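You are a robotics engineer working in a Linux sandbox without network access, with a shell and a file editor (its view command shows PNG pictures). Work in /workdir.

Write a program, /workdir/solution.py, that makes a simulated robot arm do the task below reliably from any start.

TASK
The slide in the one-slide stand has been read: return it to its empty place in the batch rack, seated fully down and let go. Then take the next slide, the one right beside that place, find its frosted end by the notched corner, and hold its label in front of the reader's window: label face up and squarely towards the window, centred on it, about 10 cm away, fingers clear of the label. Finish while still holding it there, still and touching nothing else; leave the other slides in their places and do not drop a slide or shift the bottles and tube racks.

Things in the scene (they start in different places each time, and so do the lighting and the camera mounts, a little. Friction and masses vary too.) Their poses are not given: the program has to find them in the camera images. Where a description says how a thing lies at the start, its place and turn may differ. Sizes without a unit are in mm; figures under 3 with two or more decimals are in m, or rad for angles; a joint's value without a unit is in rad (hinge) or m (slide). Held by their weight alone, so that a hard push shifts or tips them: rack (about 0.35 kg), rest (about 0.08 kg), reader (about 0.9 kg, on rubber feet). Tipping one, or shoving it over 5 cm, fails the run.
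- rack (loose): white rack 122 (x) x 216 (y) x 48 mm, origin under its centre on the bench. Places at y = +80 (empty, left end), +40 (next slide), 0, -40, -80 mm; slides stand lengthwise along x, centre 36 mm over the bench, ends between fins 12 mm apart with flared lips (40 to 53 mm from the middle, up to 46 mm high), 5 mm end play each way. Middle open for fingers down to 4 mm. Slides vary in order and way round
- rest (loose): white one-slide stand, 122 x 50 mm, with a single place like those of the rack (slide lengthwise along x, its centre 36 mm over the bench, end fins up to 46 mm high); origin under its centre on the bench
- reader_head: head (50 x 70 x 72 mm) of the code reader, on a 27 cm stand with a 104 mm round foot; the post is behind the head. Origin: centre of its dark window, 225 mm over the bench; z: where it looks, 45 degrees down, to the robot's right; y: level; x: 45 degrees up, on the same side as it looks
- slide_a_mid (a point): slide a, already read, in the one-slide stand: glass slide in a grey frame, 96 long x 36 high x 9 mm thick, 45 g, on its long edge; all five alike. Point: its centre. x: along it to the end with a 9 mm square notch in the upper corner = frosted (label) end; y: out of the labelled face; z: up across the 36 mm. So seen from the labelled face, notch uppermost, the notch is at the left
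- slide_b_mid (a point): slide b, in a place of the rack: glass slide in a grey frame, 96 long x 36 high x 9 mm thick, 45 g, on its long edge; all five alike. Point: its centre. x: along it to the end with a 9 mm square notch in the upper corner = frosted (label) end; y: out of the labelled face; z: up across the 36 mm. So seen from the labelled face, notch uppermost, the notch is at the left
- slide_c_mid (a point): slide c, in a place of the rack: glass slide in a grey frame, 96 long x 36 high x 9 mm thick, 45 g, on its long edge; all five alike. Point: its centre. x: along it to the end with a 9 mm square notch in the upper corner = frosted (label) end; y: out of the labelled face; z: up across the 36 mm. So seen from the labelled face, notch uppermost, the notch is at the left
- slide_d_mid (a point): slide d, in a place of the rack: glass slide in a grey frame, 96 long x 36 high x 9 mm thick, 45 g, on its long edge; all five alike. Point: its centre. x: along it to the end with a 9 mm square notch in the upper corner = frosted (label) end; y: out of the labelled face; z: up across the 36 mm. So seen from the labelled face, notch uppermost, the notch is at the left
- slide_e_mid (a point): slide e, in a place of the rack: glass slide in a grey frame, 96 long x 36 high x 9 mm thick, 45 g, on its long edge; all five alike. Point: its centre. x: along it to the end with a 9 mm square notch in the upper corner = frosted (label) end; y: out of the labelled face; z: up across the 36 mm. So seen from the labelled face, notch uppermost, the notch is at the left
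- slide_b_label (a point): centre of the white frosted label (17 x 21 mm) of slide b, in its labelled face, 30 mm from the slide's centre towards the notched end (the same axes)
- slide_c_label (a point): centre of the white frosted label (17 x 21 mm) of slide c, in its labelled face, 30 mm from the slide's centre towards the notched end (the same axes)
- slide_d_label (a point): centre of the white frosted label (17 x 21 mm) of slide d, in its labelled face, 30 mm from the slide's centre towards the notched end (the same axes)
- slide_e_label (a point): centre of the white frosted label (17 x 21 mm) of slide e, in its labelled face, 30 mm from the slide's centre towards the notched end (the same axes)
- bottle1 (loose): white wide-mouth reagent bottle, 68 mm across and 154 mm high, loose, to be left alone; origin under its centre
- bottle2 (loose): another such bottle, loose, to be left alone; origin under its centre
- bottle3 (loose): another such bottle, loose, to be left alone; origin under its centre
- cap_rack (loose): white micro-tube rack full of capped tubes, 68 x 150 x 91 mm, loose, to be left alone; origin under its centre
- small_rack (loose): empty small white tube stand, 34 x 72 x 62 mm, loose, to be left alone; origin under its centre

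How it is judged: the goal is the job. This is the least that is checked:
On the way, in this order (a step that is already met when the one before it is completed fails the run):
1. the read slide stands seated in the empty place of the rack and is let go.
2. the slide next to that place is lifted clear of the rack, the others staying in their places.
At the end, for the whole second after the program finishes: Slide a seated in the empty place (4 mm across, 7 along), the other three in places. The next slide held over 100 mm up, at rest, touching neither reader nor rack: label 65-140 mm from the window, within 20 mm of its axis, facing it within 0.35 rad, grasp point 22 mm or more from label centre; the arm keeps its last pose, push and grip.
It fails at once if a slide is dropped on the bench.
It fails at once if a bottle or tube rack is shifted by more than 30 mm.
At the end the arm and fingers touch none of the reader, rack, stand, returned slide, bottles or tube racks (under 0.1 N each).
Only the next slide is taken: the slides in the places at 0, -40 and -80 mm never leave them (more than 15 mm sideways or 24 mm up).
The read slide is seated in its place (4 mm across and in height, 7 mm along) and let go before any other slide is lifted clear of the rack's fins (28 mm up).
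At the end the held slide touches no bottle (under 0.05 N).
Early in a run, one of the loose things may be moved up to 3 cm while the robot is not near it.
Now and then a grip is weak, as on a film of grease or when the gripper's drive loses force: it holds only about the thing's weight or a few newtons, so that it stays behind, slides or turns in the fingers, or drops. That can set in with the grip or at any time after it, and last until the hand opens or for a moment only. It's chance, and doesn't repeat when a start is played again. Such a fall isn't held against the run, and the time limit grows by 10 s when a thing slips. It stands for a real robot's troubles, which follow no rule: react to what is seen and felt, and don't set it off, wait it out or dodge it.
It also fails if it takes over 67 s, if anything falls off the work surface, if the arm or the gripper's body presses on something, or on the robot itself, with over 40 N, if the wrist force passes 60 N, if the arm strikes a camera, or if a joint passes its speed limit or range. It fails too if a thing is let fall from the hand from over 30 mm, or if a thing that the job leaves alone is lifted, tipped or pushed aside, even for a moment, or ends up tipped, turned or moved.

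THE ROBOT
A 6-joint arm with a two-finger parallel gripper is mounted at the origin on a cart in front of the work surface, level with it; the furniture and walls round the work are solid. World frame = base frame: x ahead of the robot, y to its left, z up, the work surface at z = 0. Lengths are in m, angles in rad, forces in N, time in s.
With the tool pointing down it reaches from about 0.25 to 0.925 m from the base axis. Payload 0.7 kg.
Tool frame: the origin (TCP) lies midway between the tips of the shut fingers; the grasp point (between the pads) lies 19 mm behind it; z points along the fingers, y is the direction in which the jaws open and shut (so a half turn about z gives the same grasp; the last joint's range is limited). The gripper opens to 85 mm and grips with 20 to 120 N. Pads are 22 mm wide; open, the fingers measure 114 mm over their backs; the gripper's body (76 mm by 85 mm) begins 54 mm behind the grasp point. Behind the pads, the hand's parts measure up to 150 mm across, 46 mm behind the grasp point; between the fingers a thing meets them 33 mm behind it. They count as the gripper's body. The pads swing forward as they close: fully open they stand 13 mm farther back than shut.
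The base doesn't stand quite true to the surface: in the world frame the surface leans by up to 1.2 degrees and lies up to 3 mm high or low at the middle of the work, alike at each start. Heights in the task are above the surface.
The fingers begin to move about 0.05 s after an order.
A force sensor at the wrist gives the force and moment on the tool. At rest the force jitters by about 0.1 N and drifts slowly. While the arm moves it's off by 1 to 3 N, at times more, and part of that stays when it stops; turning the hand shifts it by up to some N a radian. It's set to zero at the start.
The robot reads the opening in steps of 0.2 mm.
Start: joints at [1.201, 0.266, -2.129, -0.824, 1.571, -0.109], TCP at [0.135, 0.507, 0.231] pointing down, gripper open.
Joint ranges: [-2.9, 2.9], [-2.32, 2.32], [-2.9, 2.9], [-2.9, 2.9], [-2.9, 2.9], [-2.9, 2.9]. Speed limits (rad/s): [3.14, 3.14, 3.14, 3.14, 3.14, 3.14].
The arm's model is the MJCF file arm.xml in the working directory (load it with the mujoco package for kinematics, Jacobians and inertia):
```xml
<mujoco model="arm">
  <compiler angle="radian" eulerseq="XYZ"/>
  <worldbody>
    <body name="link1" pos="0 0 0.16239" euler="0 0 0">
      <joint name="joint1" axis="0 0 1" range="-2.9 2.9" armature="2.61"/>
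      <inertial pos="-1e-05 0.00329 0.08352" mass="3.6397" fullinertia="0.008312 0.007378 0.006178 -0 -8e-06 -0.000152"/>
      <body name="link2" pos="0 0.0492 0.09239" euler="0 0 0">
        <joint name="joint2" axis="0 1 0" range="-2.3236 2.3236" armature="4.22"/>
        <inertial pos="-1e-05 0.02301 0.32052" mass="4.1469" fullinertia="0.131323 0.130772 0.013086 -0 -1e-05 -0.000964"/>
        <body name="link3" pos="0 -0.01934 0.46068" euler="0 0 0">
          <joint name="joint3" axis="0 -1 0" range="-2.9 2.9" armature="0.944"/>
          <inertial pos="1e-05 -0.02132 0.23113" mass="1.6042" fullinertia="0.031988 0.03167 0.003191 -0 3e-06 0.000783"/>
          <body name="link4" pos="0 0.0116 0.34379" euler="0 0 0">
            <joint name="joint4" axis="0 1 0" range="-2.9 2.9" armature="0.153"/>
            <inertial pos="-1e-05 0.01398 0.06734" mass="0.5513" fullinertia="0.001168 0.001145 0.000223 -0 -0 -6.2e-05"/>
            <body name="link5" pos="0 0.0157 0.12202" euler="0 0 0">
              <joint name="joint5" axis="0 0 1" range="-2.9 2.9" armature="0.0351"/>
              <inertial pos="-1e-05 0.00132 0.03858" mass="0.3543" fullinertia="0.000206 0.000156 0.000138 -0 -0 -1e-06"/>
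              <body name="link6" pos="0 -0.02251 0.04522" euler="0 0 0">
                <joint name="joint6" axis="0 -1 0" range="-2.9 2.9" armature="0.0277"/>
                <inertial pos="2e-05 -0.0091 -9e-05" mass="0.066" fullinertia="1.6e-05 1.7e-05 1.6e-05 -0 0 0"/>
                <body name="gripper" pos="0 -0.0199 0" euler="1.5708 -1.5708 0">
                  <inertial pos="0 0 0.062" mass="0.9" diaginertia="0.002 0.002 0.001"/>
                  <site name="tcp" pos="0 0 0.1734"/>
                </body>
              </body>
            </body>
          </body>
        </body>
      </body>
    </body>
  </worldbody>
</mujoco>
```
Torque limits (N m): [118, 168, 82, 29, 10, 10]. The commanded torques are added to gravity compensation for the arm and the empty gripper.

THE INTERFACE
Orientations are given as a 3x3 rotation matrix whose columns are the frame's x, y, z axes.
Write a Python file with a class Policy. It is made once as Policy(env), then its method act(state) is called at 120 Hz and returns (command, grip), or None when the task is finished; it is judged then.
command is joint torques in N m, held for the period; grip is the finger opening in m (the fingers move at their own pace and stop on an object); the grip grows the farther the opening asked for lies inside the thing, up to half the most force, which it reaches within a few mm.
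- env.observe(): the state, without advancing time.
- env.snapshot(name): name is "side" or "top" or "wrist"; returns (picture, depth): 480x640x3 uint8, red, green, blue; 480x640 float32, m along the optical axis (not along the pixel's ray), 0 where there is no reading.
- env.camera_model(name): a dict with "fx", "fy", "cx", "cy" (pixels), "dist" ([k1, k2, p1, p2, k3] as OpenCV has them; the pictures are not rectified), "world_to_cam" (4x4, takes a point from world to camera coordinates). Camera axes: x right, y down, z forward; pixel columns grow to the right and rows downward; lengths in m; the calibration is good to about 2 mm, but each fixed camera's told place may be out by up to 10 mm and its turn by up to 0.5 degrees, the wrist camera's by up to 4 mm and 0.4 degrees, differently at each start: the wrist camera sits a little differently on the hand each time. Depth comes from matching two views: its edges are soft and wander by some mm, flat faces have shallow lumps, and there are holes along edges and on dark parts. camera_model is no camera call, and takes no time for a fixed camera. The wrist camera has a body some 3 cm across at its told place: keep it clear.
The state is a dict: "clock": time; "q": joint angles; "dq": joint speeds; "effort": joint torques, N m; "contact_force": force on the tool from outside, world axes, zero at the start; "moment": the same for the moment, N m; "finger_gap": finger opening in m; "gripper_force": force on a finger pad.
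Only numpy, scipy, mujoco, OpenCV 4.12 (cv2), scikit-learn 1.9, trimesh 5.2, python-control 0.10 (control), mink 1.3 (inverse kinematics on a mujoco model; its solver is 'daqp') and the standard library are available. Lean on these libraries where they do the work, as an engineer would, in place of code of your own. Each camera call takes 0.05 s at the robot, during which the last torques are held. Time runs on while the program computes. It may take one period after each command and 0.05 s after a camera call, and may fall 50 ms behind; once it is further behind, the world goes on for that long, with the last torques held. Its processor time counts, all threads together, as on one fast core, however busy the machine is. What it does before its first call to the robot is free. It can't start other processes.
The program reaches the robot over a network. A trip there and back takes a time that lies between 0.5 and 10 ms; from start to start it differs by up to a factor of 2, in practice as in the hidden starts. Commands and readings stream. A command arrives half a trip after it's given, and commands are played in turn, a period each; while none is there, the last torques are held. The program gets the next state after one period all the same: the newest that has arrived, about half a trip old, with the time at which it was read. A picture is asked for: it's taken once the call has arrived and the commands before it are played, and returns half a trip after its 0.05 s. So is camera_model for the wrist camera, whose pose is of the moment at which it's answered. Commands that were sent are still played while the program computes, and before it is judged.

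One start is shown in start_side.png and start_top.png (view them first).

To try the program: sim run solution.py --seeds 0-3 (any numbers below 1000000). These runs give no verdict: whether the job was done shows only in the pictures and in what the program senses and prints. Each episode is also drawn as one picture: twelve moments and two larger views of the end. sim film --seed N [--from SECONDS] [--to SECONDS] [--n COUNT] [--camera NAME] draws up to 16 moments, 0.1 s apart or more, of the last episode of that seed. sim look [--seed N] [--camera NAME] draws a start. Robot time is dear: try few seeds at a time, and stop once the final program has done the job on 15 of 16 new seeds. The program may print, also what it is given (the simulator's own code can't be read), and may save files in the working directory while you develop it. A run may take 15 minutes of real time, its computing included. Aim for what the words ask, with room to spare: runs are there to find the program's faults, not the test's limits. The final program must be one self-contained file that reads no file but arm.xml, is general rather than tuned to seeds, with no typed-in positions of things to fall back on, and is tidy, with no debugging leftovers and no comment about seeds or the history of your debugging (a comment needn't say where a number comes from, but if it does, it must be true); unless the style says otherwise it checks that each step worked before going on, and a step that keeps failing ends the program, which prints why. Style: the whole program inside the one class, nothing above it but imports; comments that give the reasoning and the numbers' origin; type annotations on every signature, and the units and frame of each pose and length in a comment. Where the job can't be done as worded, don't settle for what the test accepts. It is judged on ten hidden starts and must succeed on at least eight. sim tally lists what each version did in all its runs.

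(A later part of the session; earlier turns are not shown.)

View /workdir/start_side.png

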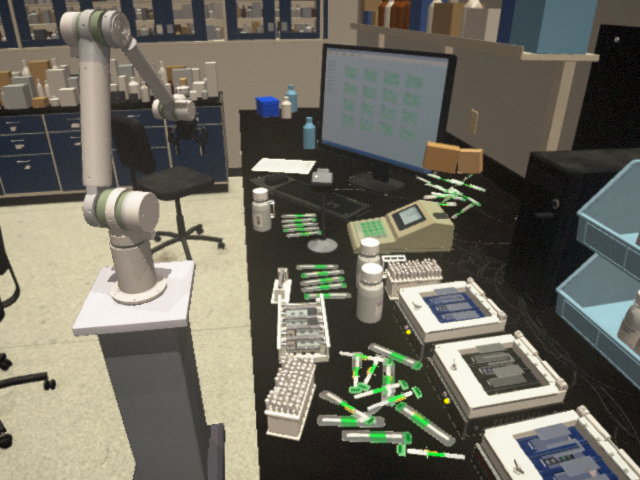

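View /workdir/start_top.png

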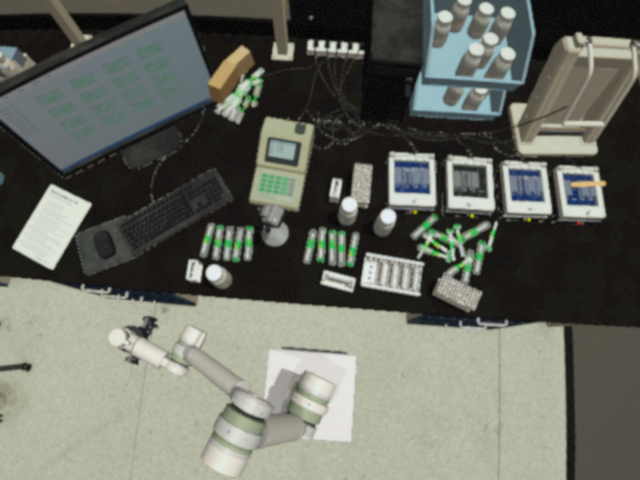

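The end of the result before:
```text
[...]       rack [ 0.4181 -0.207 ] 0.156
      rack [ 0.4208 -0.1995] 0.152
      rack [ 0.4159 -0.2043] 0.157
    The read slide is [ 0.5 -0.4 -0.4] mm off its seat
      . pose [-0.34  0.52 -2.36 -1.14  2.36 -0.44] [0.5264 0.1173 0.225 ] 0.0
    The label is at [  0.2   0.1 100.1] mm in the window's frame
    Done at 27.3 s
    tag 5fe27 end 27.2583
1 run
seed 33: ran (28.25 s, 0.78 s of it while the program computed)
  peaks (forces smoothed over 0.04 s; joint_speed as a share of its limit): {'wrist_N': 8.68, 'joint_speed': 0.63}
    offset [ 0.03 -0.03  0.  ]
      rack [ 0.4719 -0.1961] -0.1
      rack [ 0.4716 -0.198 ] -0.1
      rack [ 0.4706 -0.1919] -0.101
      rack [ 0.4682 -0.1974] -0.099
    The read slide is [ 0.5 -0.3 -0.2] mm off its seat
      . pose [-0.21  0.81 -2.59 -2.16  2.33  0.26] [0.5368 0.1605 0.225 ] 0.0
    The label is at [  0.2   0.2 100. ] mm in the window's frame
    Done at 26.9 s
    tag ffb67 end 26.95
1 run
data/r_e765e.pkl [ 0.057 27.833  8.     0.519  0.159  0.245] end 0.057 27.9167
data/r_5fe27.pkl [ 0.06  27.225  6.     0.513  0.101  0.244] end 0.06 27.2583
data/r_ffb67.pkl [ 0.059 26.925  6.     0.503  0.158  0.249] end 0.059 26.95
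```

```bash
cd /workdir; md5sum solution.py; sim run solution.py --seeds 1000-1007 | grep -v "printed:"
```

```text
c39f2f2056d7935aed0923f0d2c75766  solution.py
seed 1000: ran (27.87 s, 1.28 s of it while the program computed)
  peaks (forces smoothed over 0.04 s; joint_speed as a share of its limit): {'wrist_N': 9.07, 'joint_speed': 0.63}
    The read slide is [ 0.5 -0.2 -0.3] mm off its seat
    The label is at [  0.   -0.1 100. ] mm in the window's frame
    Done at 26.6 s
seed 1001: ran (29.61 s, 0.86 s of it while the program computed)
  peaks (forces smoothed over 0.04 s; joint_speed as a share of its limit): {'wrist_N': 8.23, 'joint_speed': 0.63}
    Weak grip (7 N); opening the fingers
    Weak grip (4 N); opening the fingers
    The read slide is [ 0.5 -0.  -0.1] mm off its seat
    The label is at [ 4.000e-01 -1.000e-01  1.001e+02] mm in the window's frame
    Done at 28.3 s
seed 1002: ran (28.64 s, 0.86 s of it while the program computed)
  peaks (forces smoothed over 0.04 s; joint_speed as a share of its limit): {'wrist_N': 2.5, 'joint_speed': 0.63}
    The read slide is [ 0.5 -0.2 -0.3] mm off its seat
    The label is at [ 1.000e-01 -2.000e-01  1.001e+02] mm in the window's frame
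    Done at 27.3 s
seed 1003: ran (27.72 s, 0.78 s of it while the program computed)
  peaks (forces smoothed over 0.04 s; joint_speed as a share of its limit): {'wrist_N': 4.66, 'joint_speed': 0.64}
    The read slide is [ 0.5 -0.3 -0.2] mm off its seat
    The label is at [ -0.   -0.2 100. ] mm in the window's frame
    Done at 26.4 s
seed 1004: ran (28.76 s, 0.97 s of it while the program computed)
  peaks (forces smoothed over 0.04 s; joint_speed as a share of its limit): {'wrist_N': 3.48, 'joint_speed': 0.63}
    The read slide is [ 0.5 -0.4  0.1] mm off its seat
    The label is at [  0.3  -0.2 100.1] mm in the window's frame
    Done at 27.4 s
seed 1005: ran (33.61 s, 0.71 s of it while the program computed)
  peaks (forces smoothed over 0.04 s; joint_speed as a share of its limit): {'wrist_N': 10.65, 'joint_speed': 0.64}
    The grip failed on the way up
    The read slide is [ 1.5 -0.2 -0. ] mm off its seat
    The label is at [  0.1  -0.4 100. ] mm in the window's frame
    Done at 32.3 s
seed 1006: ran (27.26 s, 0.75 s of it while the program computed)
  peaks (forces smoothed over 0.04 s; joint_speed as a share of its limit): {'wrist_N': 2.54, 'joint_speed': 0.64}
    The read slide is [ 0.5 -0.4 -0.4] mm off its seat
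    The label is at [  0.   -0.3 100.1] mm in the window's frame
    Done at 25.9 s
seed 1007: ran (26.61 s, 0.67 s of it while the program computed)
  peaks (forces smoothed over 0.04 s; joint_speed as a share of its limit): {'wrist_N': 6.54, 'joint_speed': 0.64}
    The read slide is [ 0.5 -0.2 -0.2] mm off its seat
    The label is at [  0.3   0.2 100.1] mm in the window's frame
    Done at 25.3 s
seed 1000 drawn, picture: /workdir/pics/film_44_1000.png
seed 1001 drawn, picture: /workdir/pics/film_44_1001.png
seed 1002 drawn, picture: /workdir/pics/film_44_1002.png
seed 1003 drawn, picture: /workdir/pics/film_44_1003.png
seed 1004 drawn, picture: /workdir/pics/film_44_1004.png
seed 1005 drawn, picture: /workdir/pics/film_44_1005.png
seed 1006 drawn, picture: /workdir/pics/film_44_1006.png
seed 1007 drawn, picture: /workdir/pics/film_44_1007.png
8 run
```

```bash
cd /workdir; sim run solution.py --seeds 1008-1015 | grep -v "printed:"; sim film --seed 1005 --from 8.5 --to 13 --n 16 --camera wrist
cat > m.py <<'E'
import cv2,glob,numpy as np
for b in (0,1):
    t=[]
    for s in range(1000+8*b,1008+8*b):
        im=cv2.imread(glob.glob(f'pics/film_*_{s}.png')[0])[675:]
        w=cv2.convertScaleAbs(im[:,:600],alpha=1.5);top=cv2.resize(im[150:330,790:1050],(650,450),interpolation=cv2.INTER_CUBIC)
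        x=cv2.resize(np.hstack([w,top]),None,fx=.78,fy=.78,interpolation=cv2.INTER_AREA);cv2.putText(x,str(s),(10,50),0,1,(0,0,255),2);t.append(x)
    cv2.imwrite(f'pics/end{b}.png',np.vstack([np.hstack(t[i:i+2]) for i in range(0,8,2)]))
E
python m.py
```

View /workdir/pics/end0.png

View /workdir/pics/end1.png

```text
seed 1008: ran (29.32 s, 0.92 s of it while the program computed)
  peaks (forces smoothed over 0.04 s; joint_speed as a share of its limit): {'wrist_N': 2.74, 'joint_speed': 0.63}
    The read slide is [ 0.5 -0.5  0. ] mm off its seat
    The label is at [  0.4  -0.2 100.1] mm in the window's frame
    Done at 28.0 s
seed 1009: ran (26.87 s, 0.77 s of it while the program computed)
  peaks (forces smoothed over 0.04 s; joint_speed as a share of its limit): {'wrist_N': 3.1, 'joint_speed': 0.63}
    The read slide is [ 0.5 -0.1 -0.4] mm off its seat
    The label is at [3.000e-01 1.000e-01 1.001e+02] mm in the window's frame
    Done at 25.6 s
seed 1010: ran (27.67 s, 0.98 s of it while the program computed)
  peaks (forces smoothed over 0.04 s; joint_speed as a share of its limit): {'wrist_N': 7.88, 'joint_speed': 0.64}
    The read slide is [ 0.5 -0.1 -0.3] mm off its seat
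    The label is at [  0.1  -0.  100. ] mm in the window's frame
    Done at 26.4 s
seed 1011: ran (29.05 s, 0.97 s of it while the program computed)
  peaks (forces smoothed over 0.04 s; joint_speed as a share of its limit): {'wrist_N': 3.06, 'joint_speed': 0.63}
    The read slide is [ 0.5 -0.3 -0.3] mm off its seat
    The label is at [1.000e-01 1.000e-01 1.001e+02] mm in the window's frame
    Done at 27.7 s
seed 1012: ran (27.84 s, 0.82 s of it while the program computed)
  peaks (forces smoothed over 0.04 s; joint_speed as a share of its limit): {'wrist_N': 7.99, 'joint_speed': 0.64}
    The read slide is [-0.5 -0.2 -0.5] mm off its seat
    The label is at [ -0.   -0.3 100.1] mm in the window's frame
    Done at 26.5 s
seed 1013: ran (27.3 s, 0.61 s of it while the program computed)
  peaks (forces smoothed over 0.04 s; joint_speed as a share of its limit): {'wrist_N': 2.72, 'joint_speed': 0.63}
    The read slide is [ 1.5 -0.2 -0.2] mm off its seat
    The label is at [-1.000e-01  1.000e-01  1.001e+02] mm in the window's frame
    Done at 26.0 s
seed 1014: ran (27.55 s, 0.72 s of it while the program computed)
  peaks (forces smoothed over 0.04 s; joint_speed as a share of its limit): {'wrist_N': 2.83, 'joint_speed': 0.63}
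    The read slide is [ 0.5 -0.5 -0.4] mm off its seat
    The label is at [ 1.000e-01 -1.000e-01  1.001e+02] mm in the window's frame
    Done at 26.2 s
seed 1015: ran (28.98 s, 0.84 s of it while the program computed)
  peaks (forces smoothed over 0.04 s; joint_speed as a share of its limit): {'wrist_N': 3.48, 'joint_speed': 0.64}
    The read slide is [ 0.5 -0.3 -0.2] mm off its seat
    The label is at [  0.5  -0.2 100.1] mm in the window's frame
    Done at 27.7 s
seed 1008 drawn, picture: /workdir/pics/film_52_1008.png
seed 1009 drawn, picture: /workdir/pics/film_52_1009.png
seed 1010 drawn, picture: /workdir/pics/film_52_1010.png
seed 1011 drawn, picture: /workdir/pics/film_52_1011.png
seed 1012 drawn, picture: /workdir/pics/film_52_1012.png
seed 1013 drawn, picture: /workdir/pics/film_52_1013.png
seed 1014 drawn, picture: /workdir/pics/film_52_1014.png
seed 1015 drawn, picture: /workdir/pics/film_52_1015.png
8 run
picture: /workdir/pics/part_1_1005.png
```

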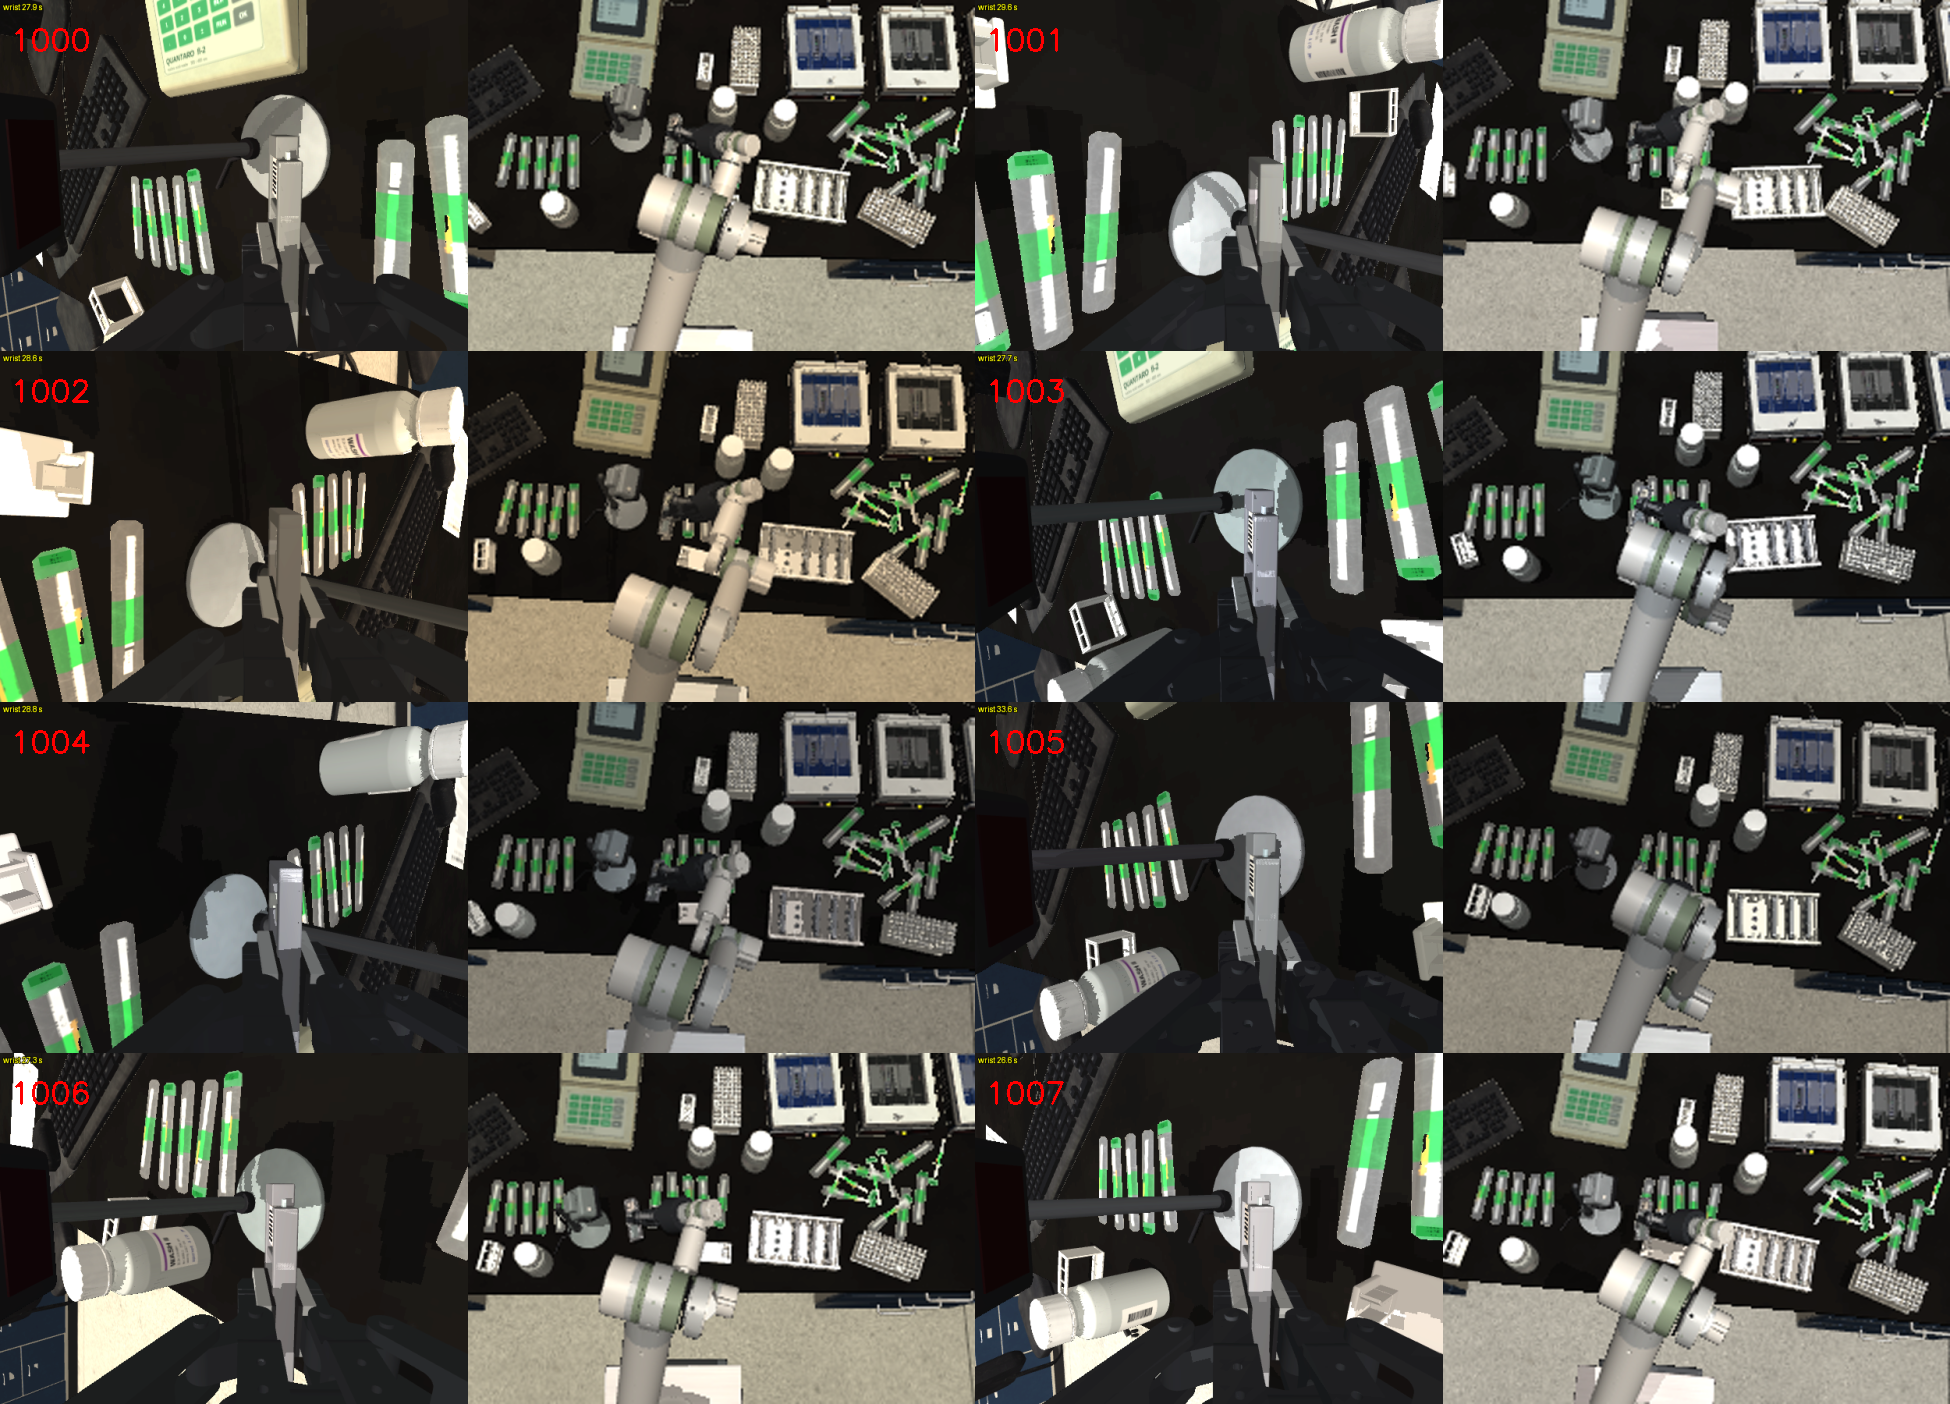

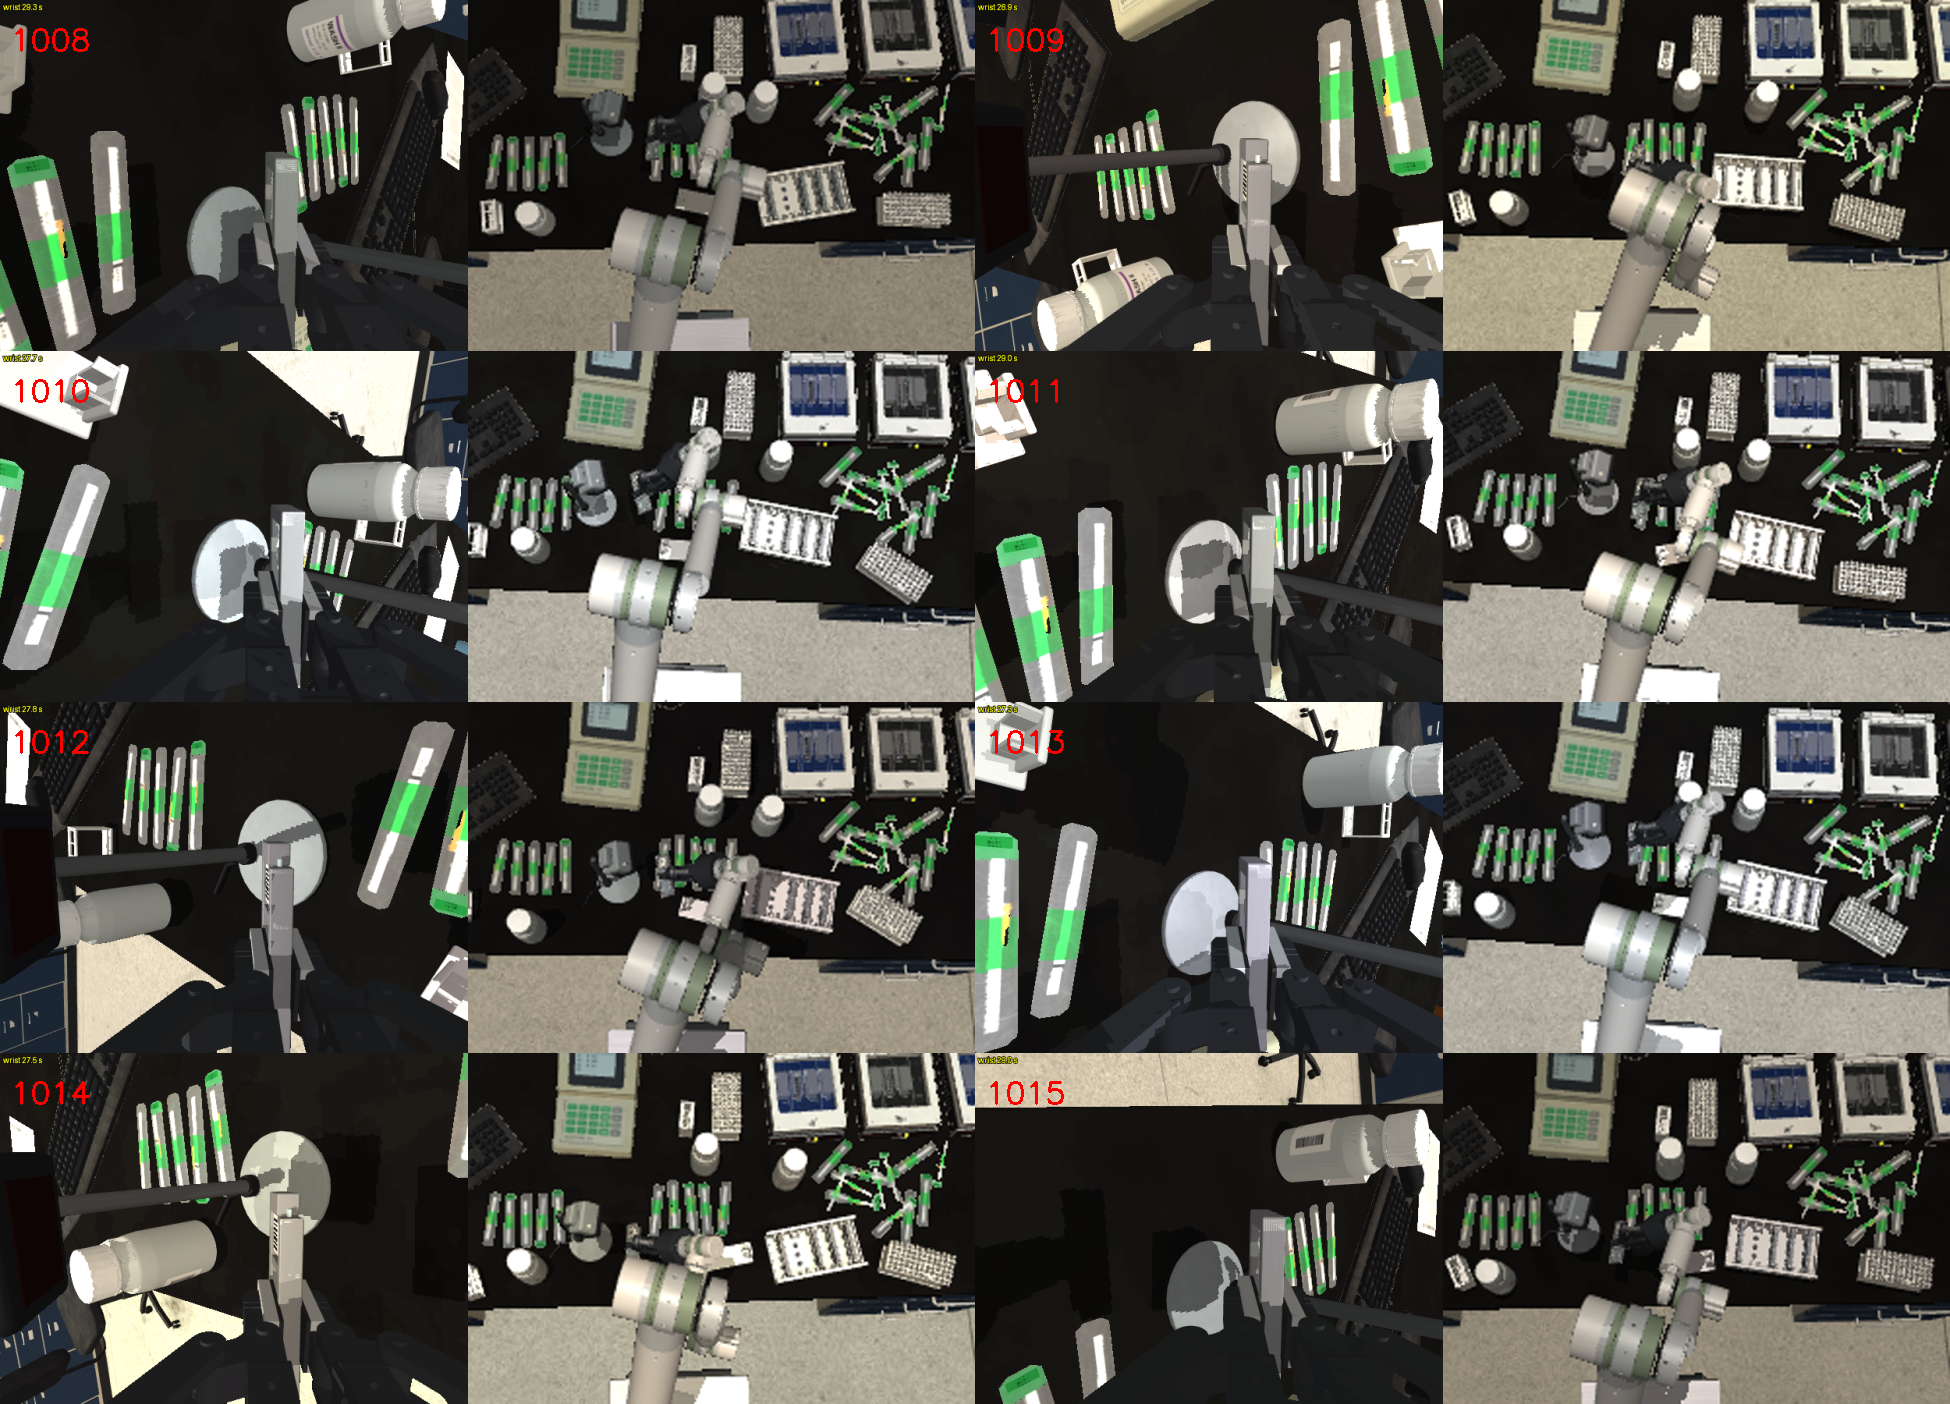

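View /workdir/pics/part_1_1005.png

```bash
cd /workdir; sim tally; md5sum solution.py; grep -niE "seed|debug" solution.py; python - <<'E'
import ast
t=ast.parse(open('/workdir/solution.py').read())
print([type(n).__name__ for n in t.body if not isinstance(n,(ast.Import,ast.ImportFrom))])
print([f.name for f in ast.walk(t) if isinstance(f,ast.FunctionDef) and (f.returns is None or any(a.annotation is None and a.arg!='self' for a in f.args.args))])
E
```

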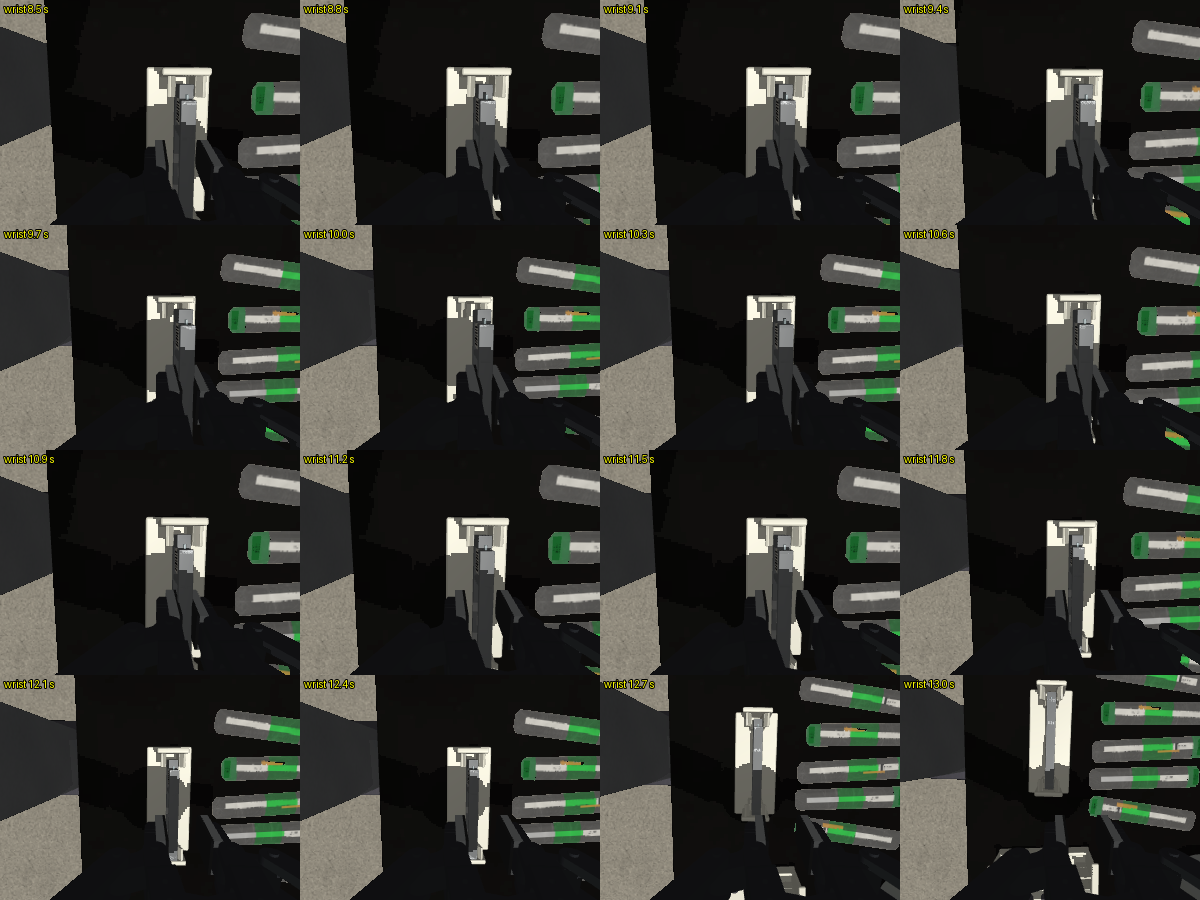

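```text
version 1, probe1.py: 6 runs, on seeds 0-5; peak wrist force 0 N, highest fall 0 mm, largest shift of a thing to be left alone 0 mm
version 2, probe2.py: 1 runs, on seeds 0; peak wrist force 3 N, highest fall 0 mm, largest shift of a thing to be left alone 0 mm
version 3, dev.py: 2 runs, on seeds 0-1; peak wrist force 8 N, highest fall 0 mm, largest shift of a thing to be left alone 0 mm
version 4, dev.py: 4 runs, on seeds 2-5; peak wrist force 8 N, highest fall 5 mm, largest shift of a thing to be left alone 0 mm
version 5, dev.py: 8 runs, on seeds 6-13; peak wrist force 10 N, highest fall 0 mm, largest shift of a thing to be left alone 1 mm
version 6, devinj.py: 1 runs, on seeds 10; peak wrist force 6 N, highest fall 0 mm, largest shift of a thing to be left alone 0 mm
version 7, dev.py: 9 runs, on seeds 12,20-27; peak wrist force 10 N, highest fall 0 mm, largest shift of a thing to be left alone 0 mm
version 8, dev.py: 2 runs, on seeds 6,13; peak wrist force 6 N, highest fall 0 mm, largest shift of a thing to be left alone 0 mm
version 9, devinj.py: 1 runs, on seeds 30; peak wrist force 4 N, highest fall 0 mm, largest shift of a thing to be left alone 0 mm
version 10, devinj.py: 1 runs, on seeds 31; peak wrist force 4 N, highest fall 0 mm, largest shift of a thing to be left alone 0 mm
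version 11, devinj.py: 1 runs, on seeds 33; peak wrist force 9 N, highest fall 0 mm, largest shift of a thing to be left alone 0 mm
version 12, solution.py as it stands: 16 runs, on seeds 1000-1015; peak wrist force 11 N, highest fall 0 mm, largest shift of a thing to be left alone 0 mm
c39f2f2056d7935aed0923f0d2c75766  solution.py
755:    def _ik(self, pose: np.ndarray, seed: np.ndarray) -> np.ndarray | None:
756:        """Joint angles near seed for a tool pose (bench), or None if it is out of range."""
758:        self.arm.update(seed)
768:    def _solve(self, pose: np.ndarray, seed: np.ndarray) -> np.ndarray:
770:        q = self._ik(pose, seed)
['ClassDef']
[]
```

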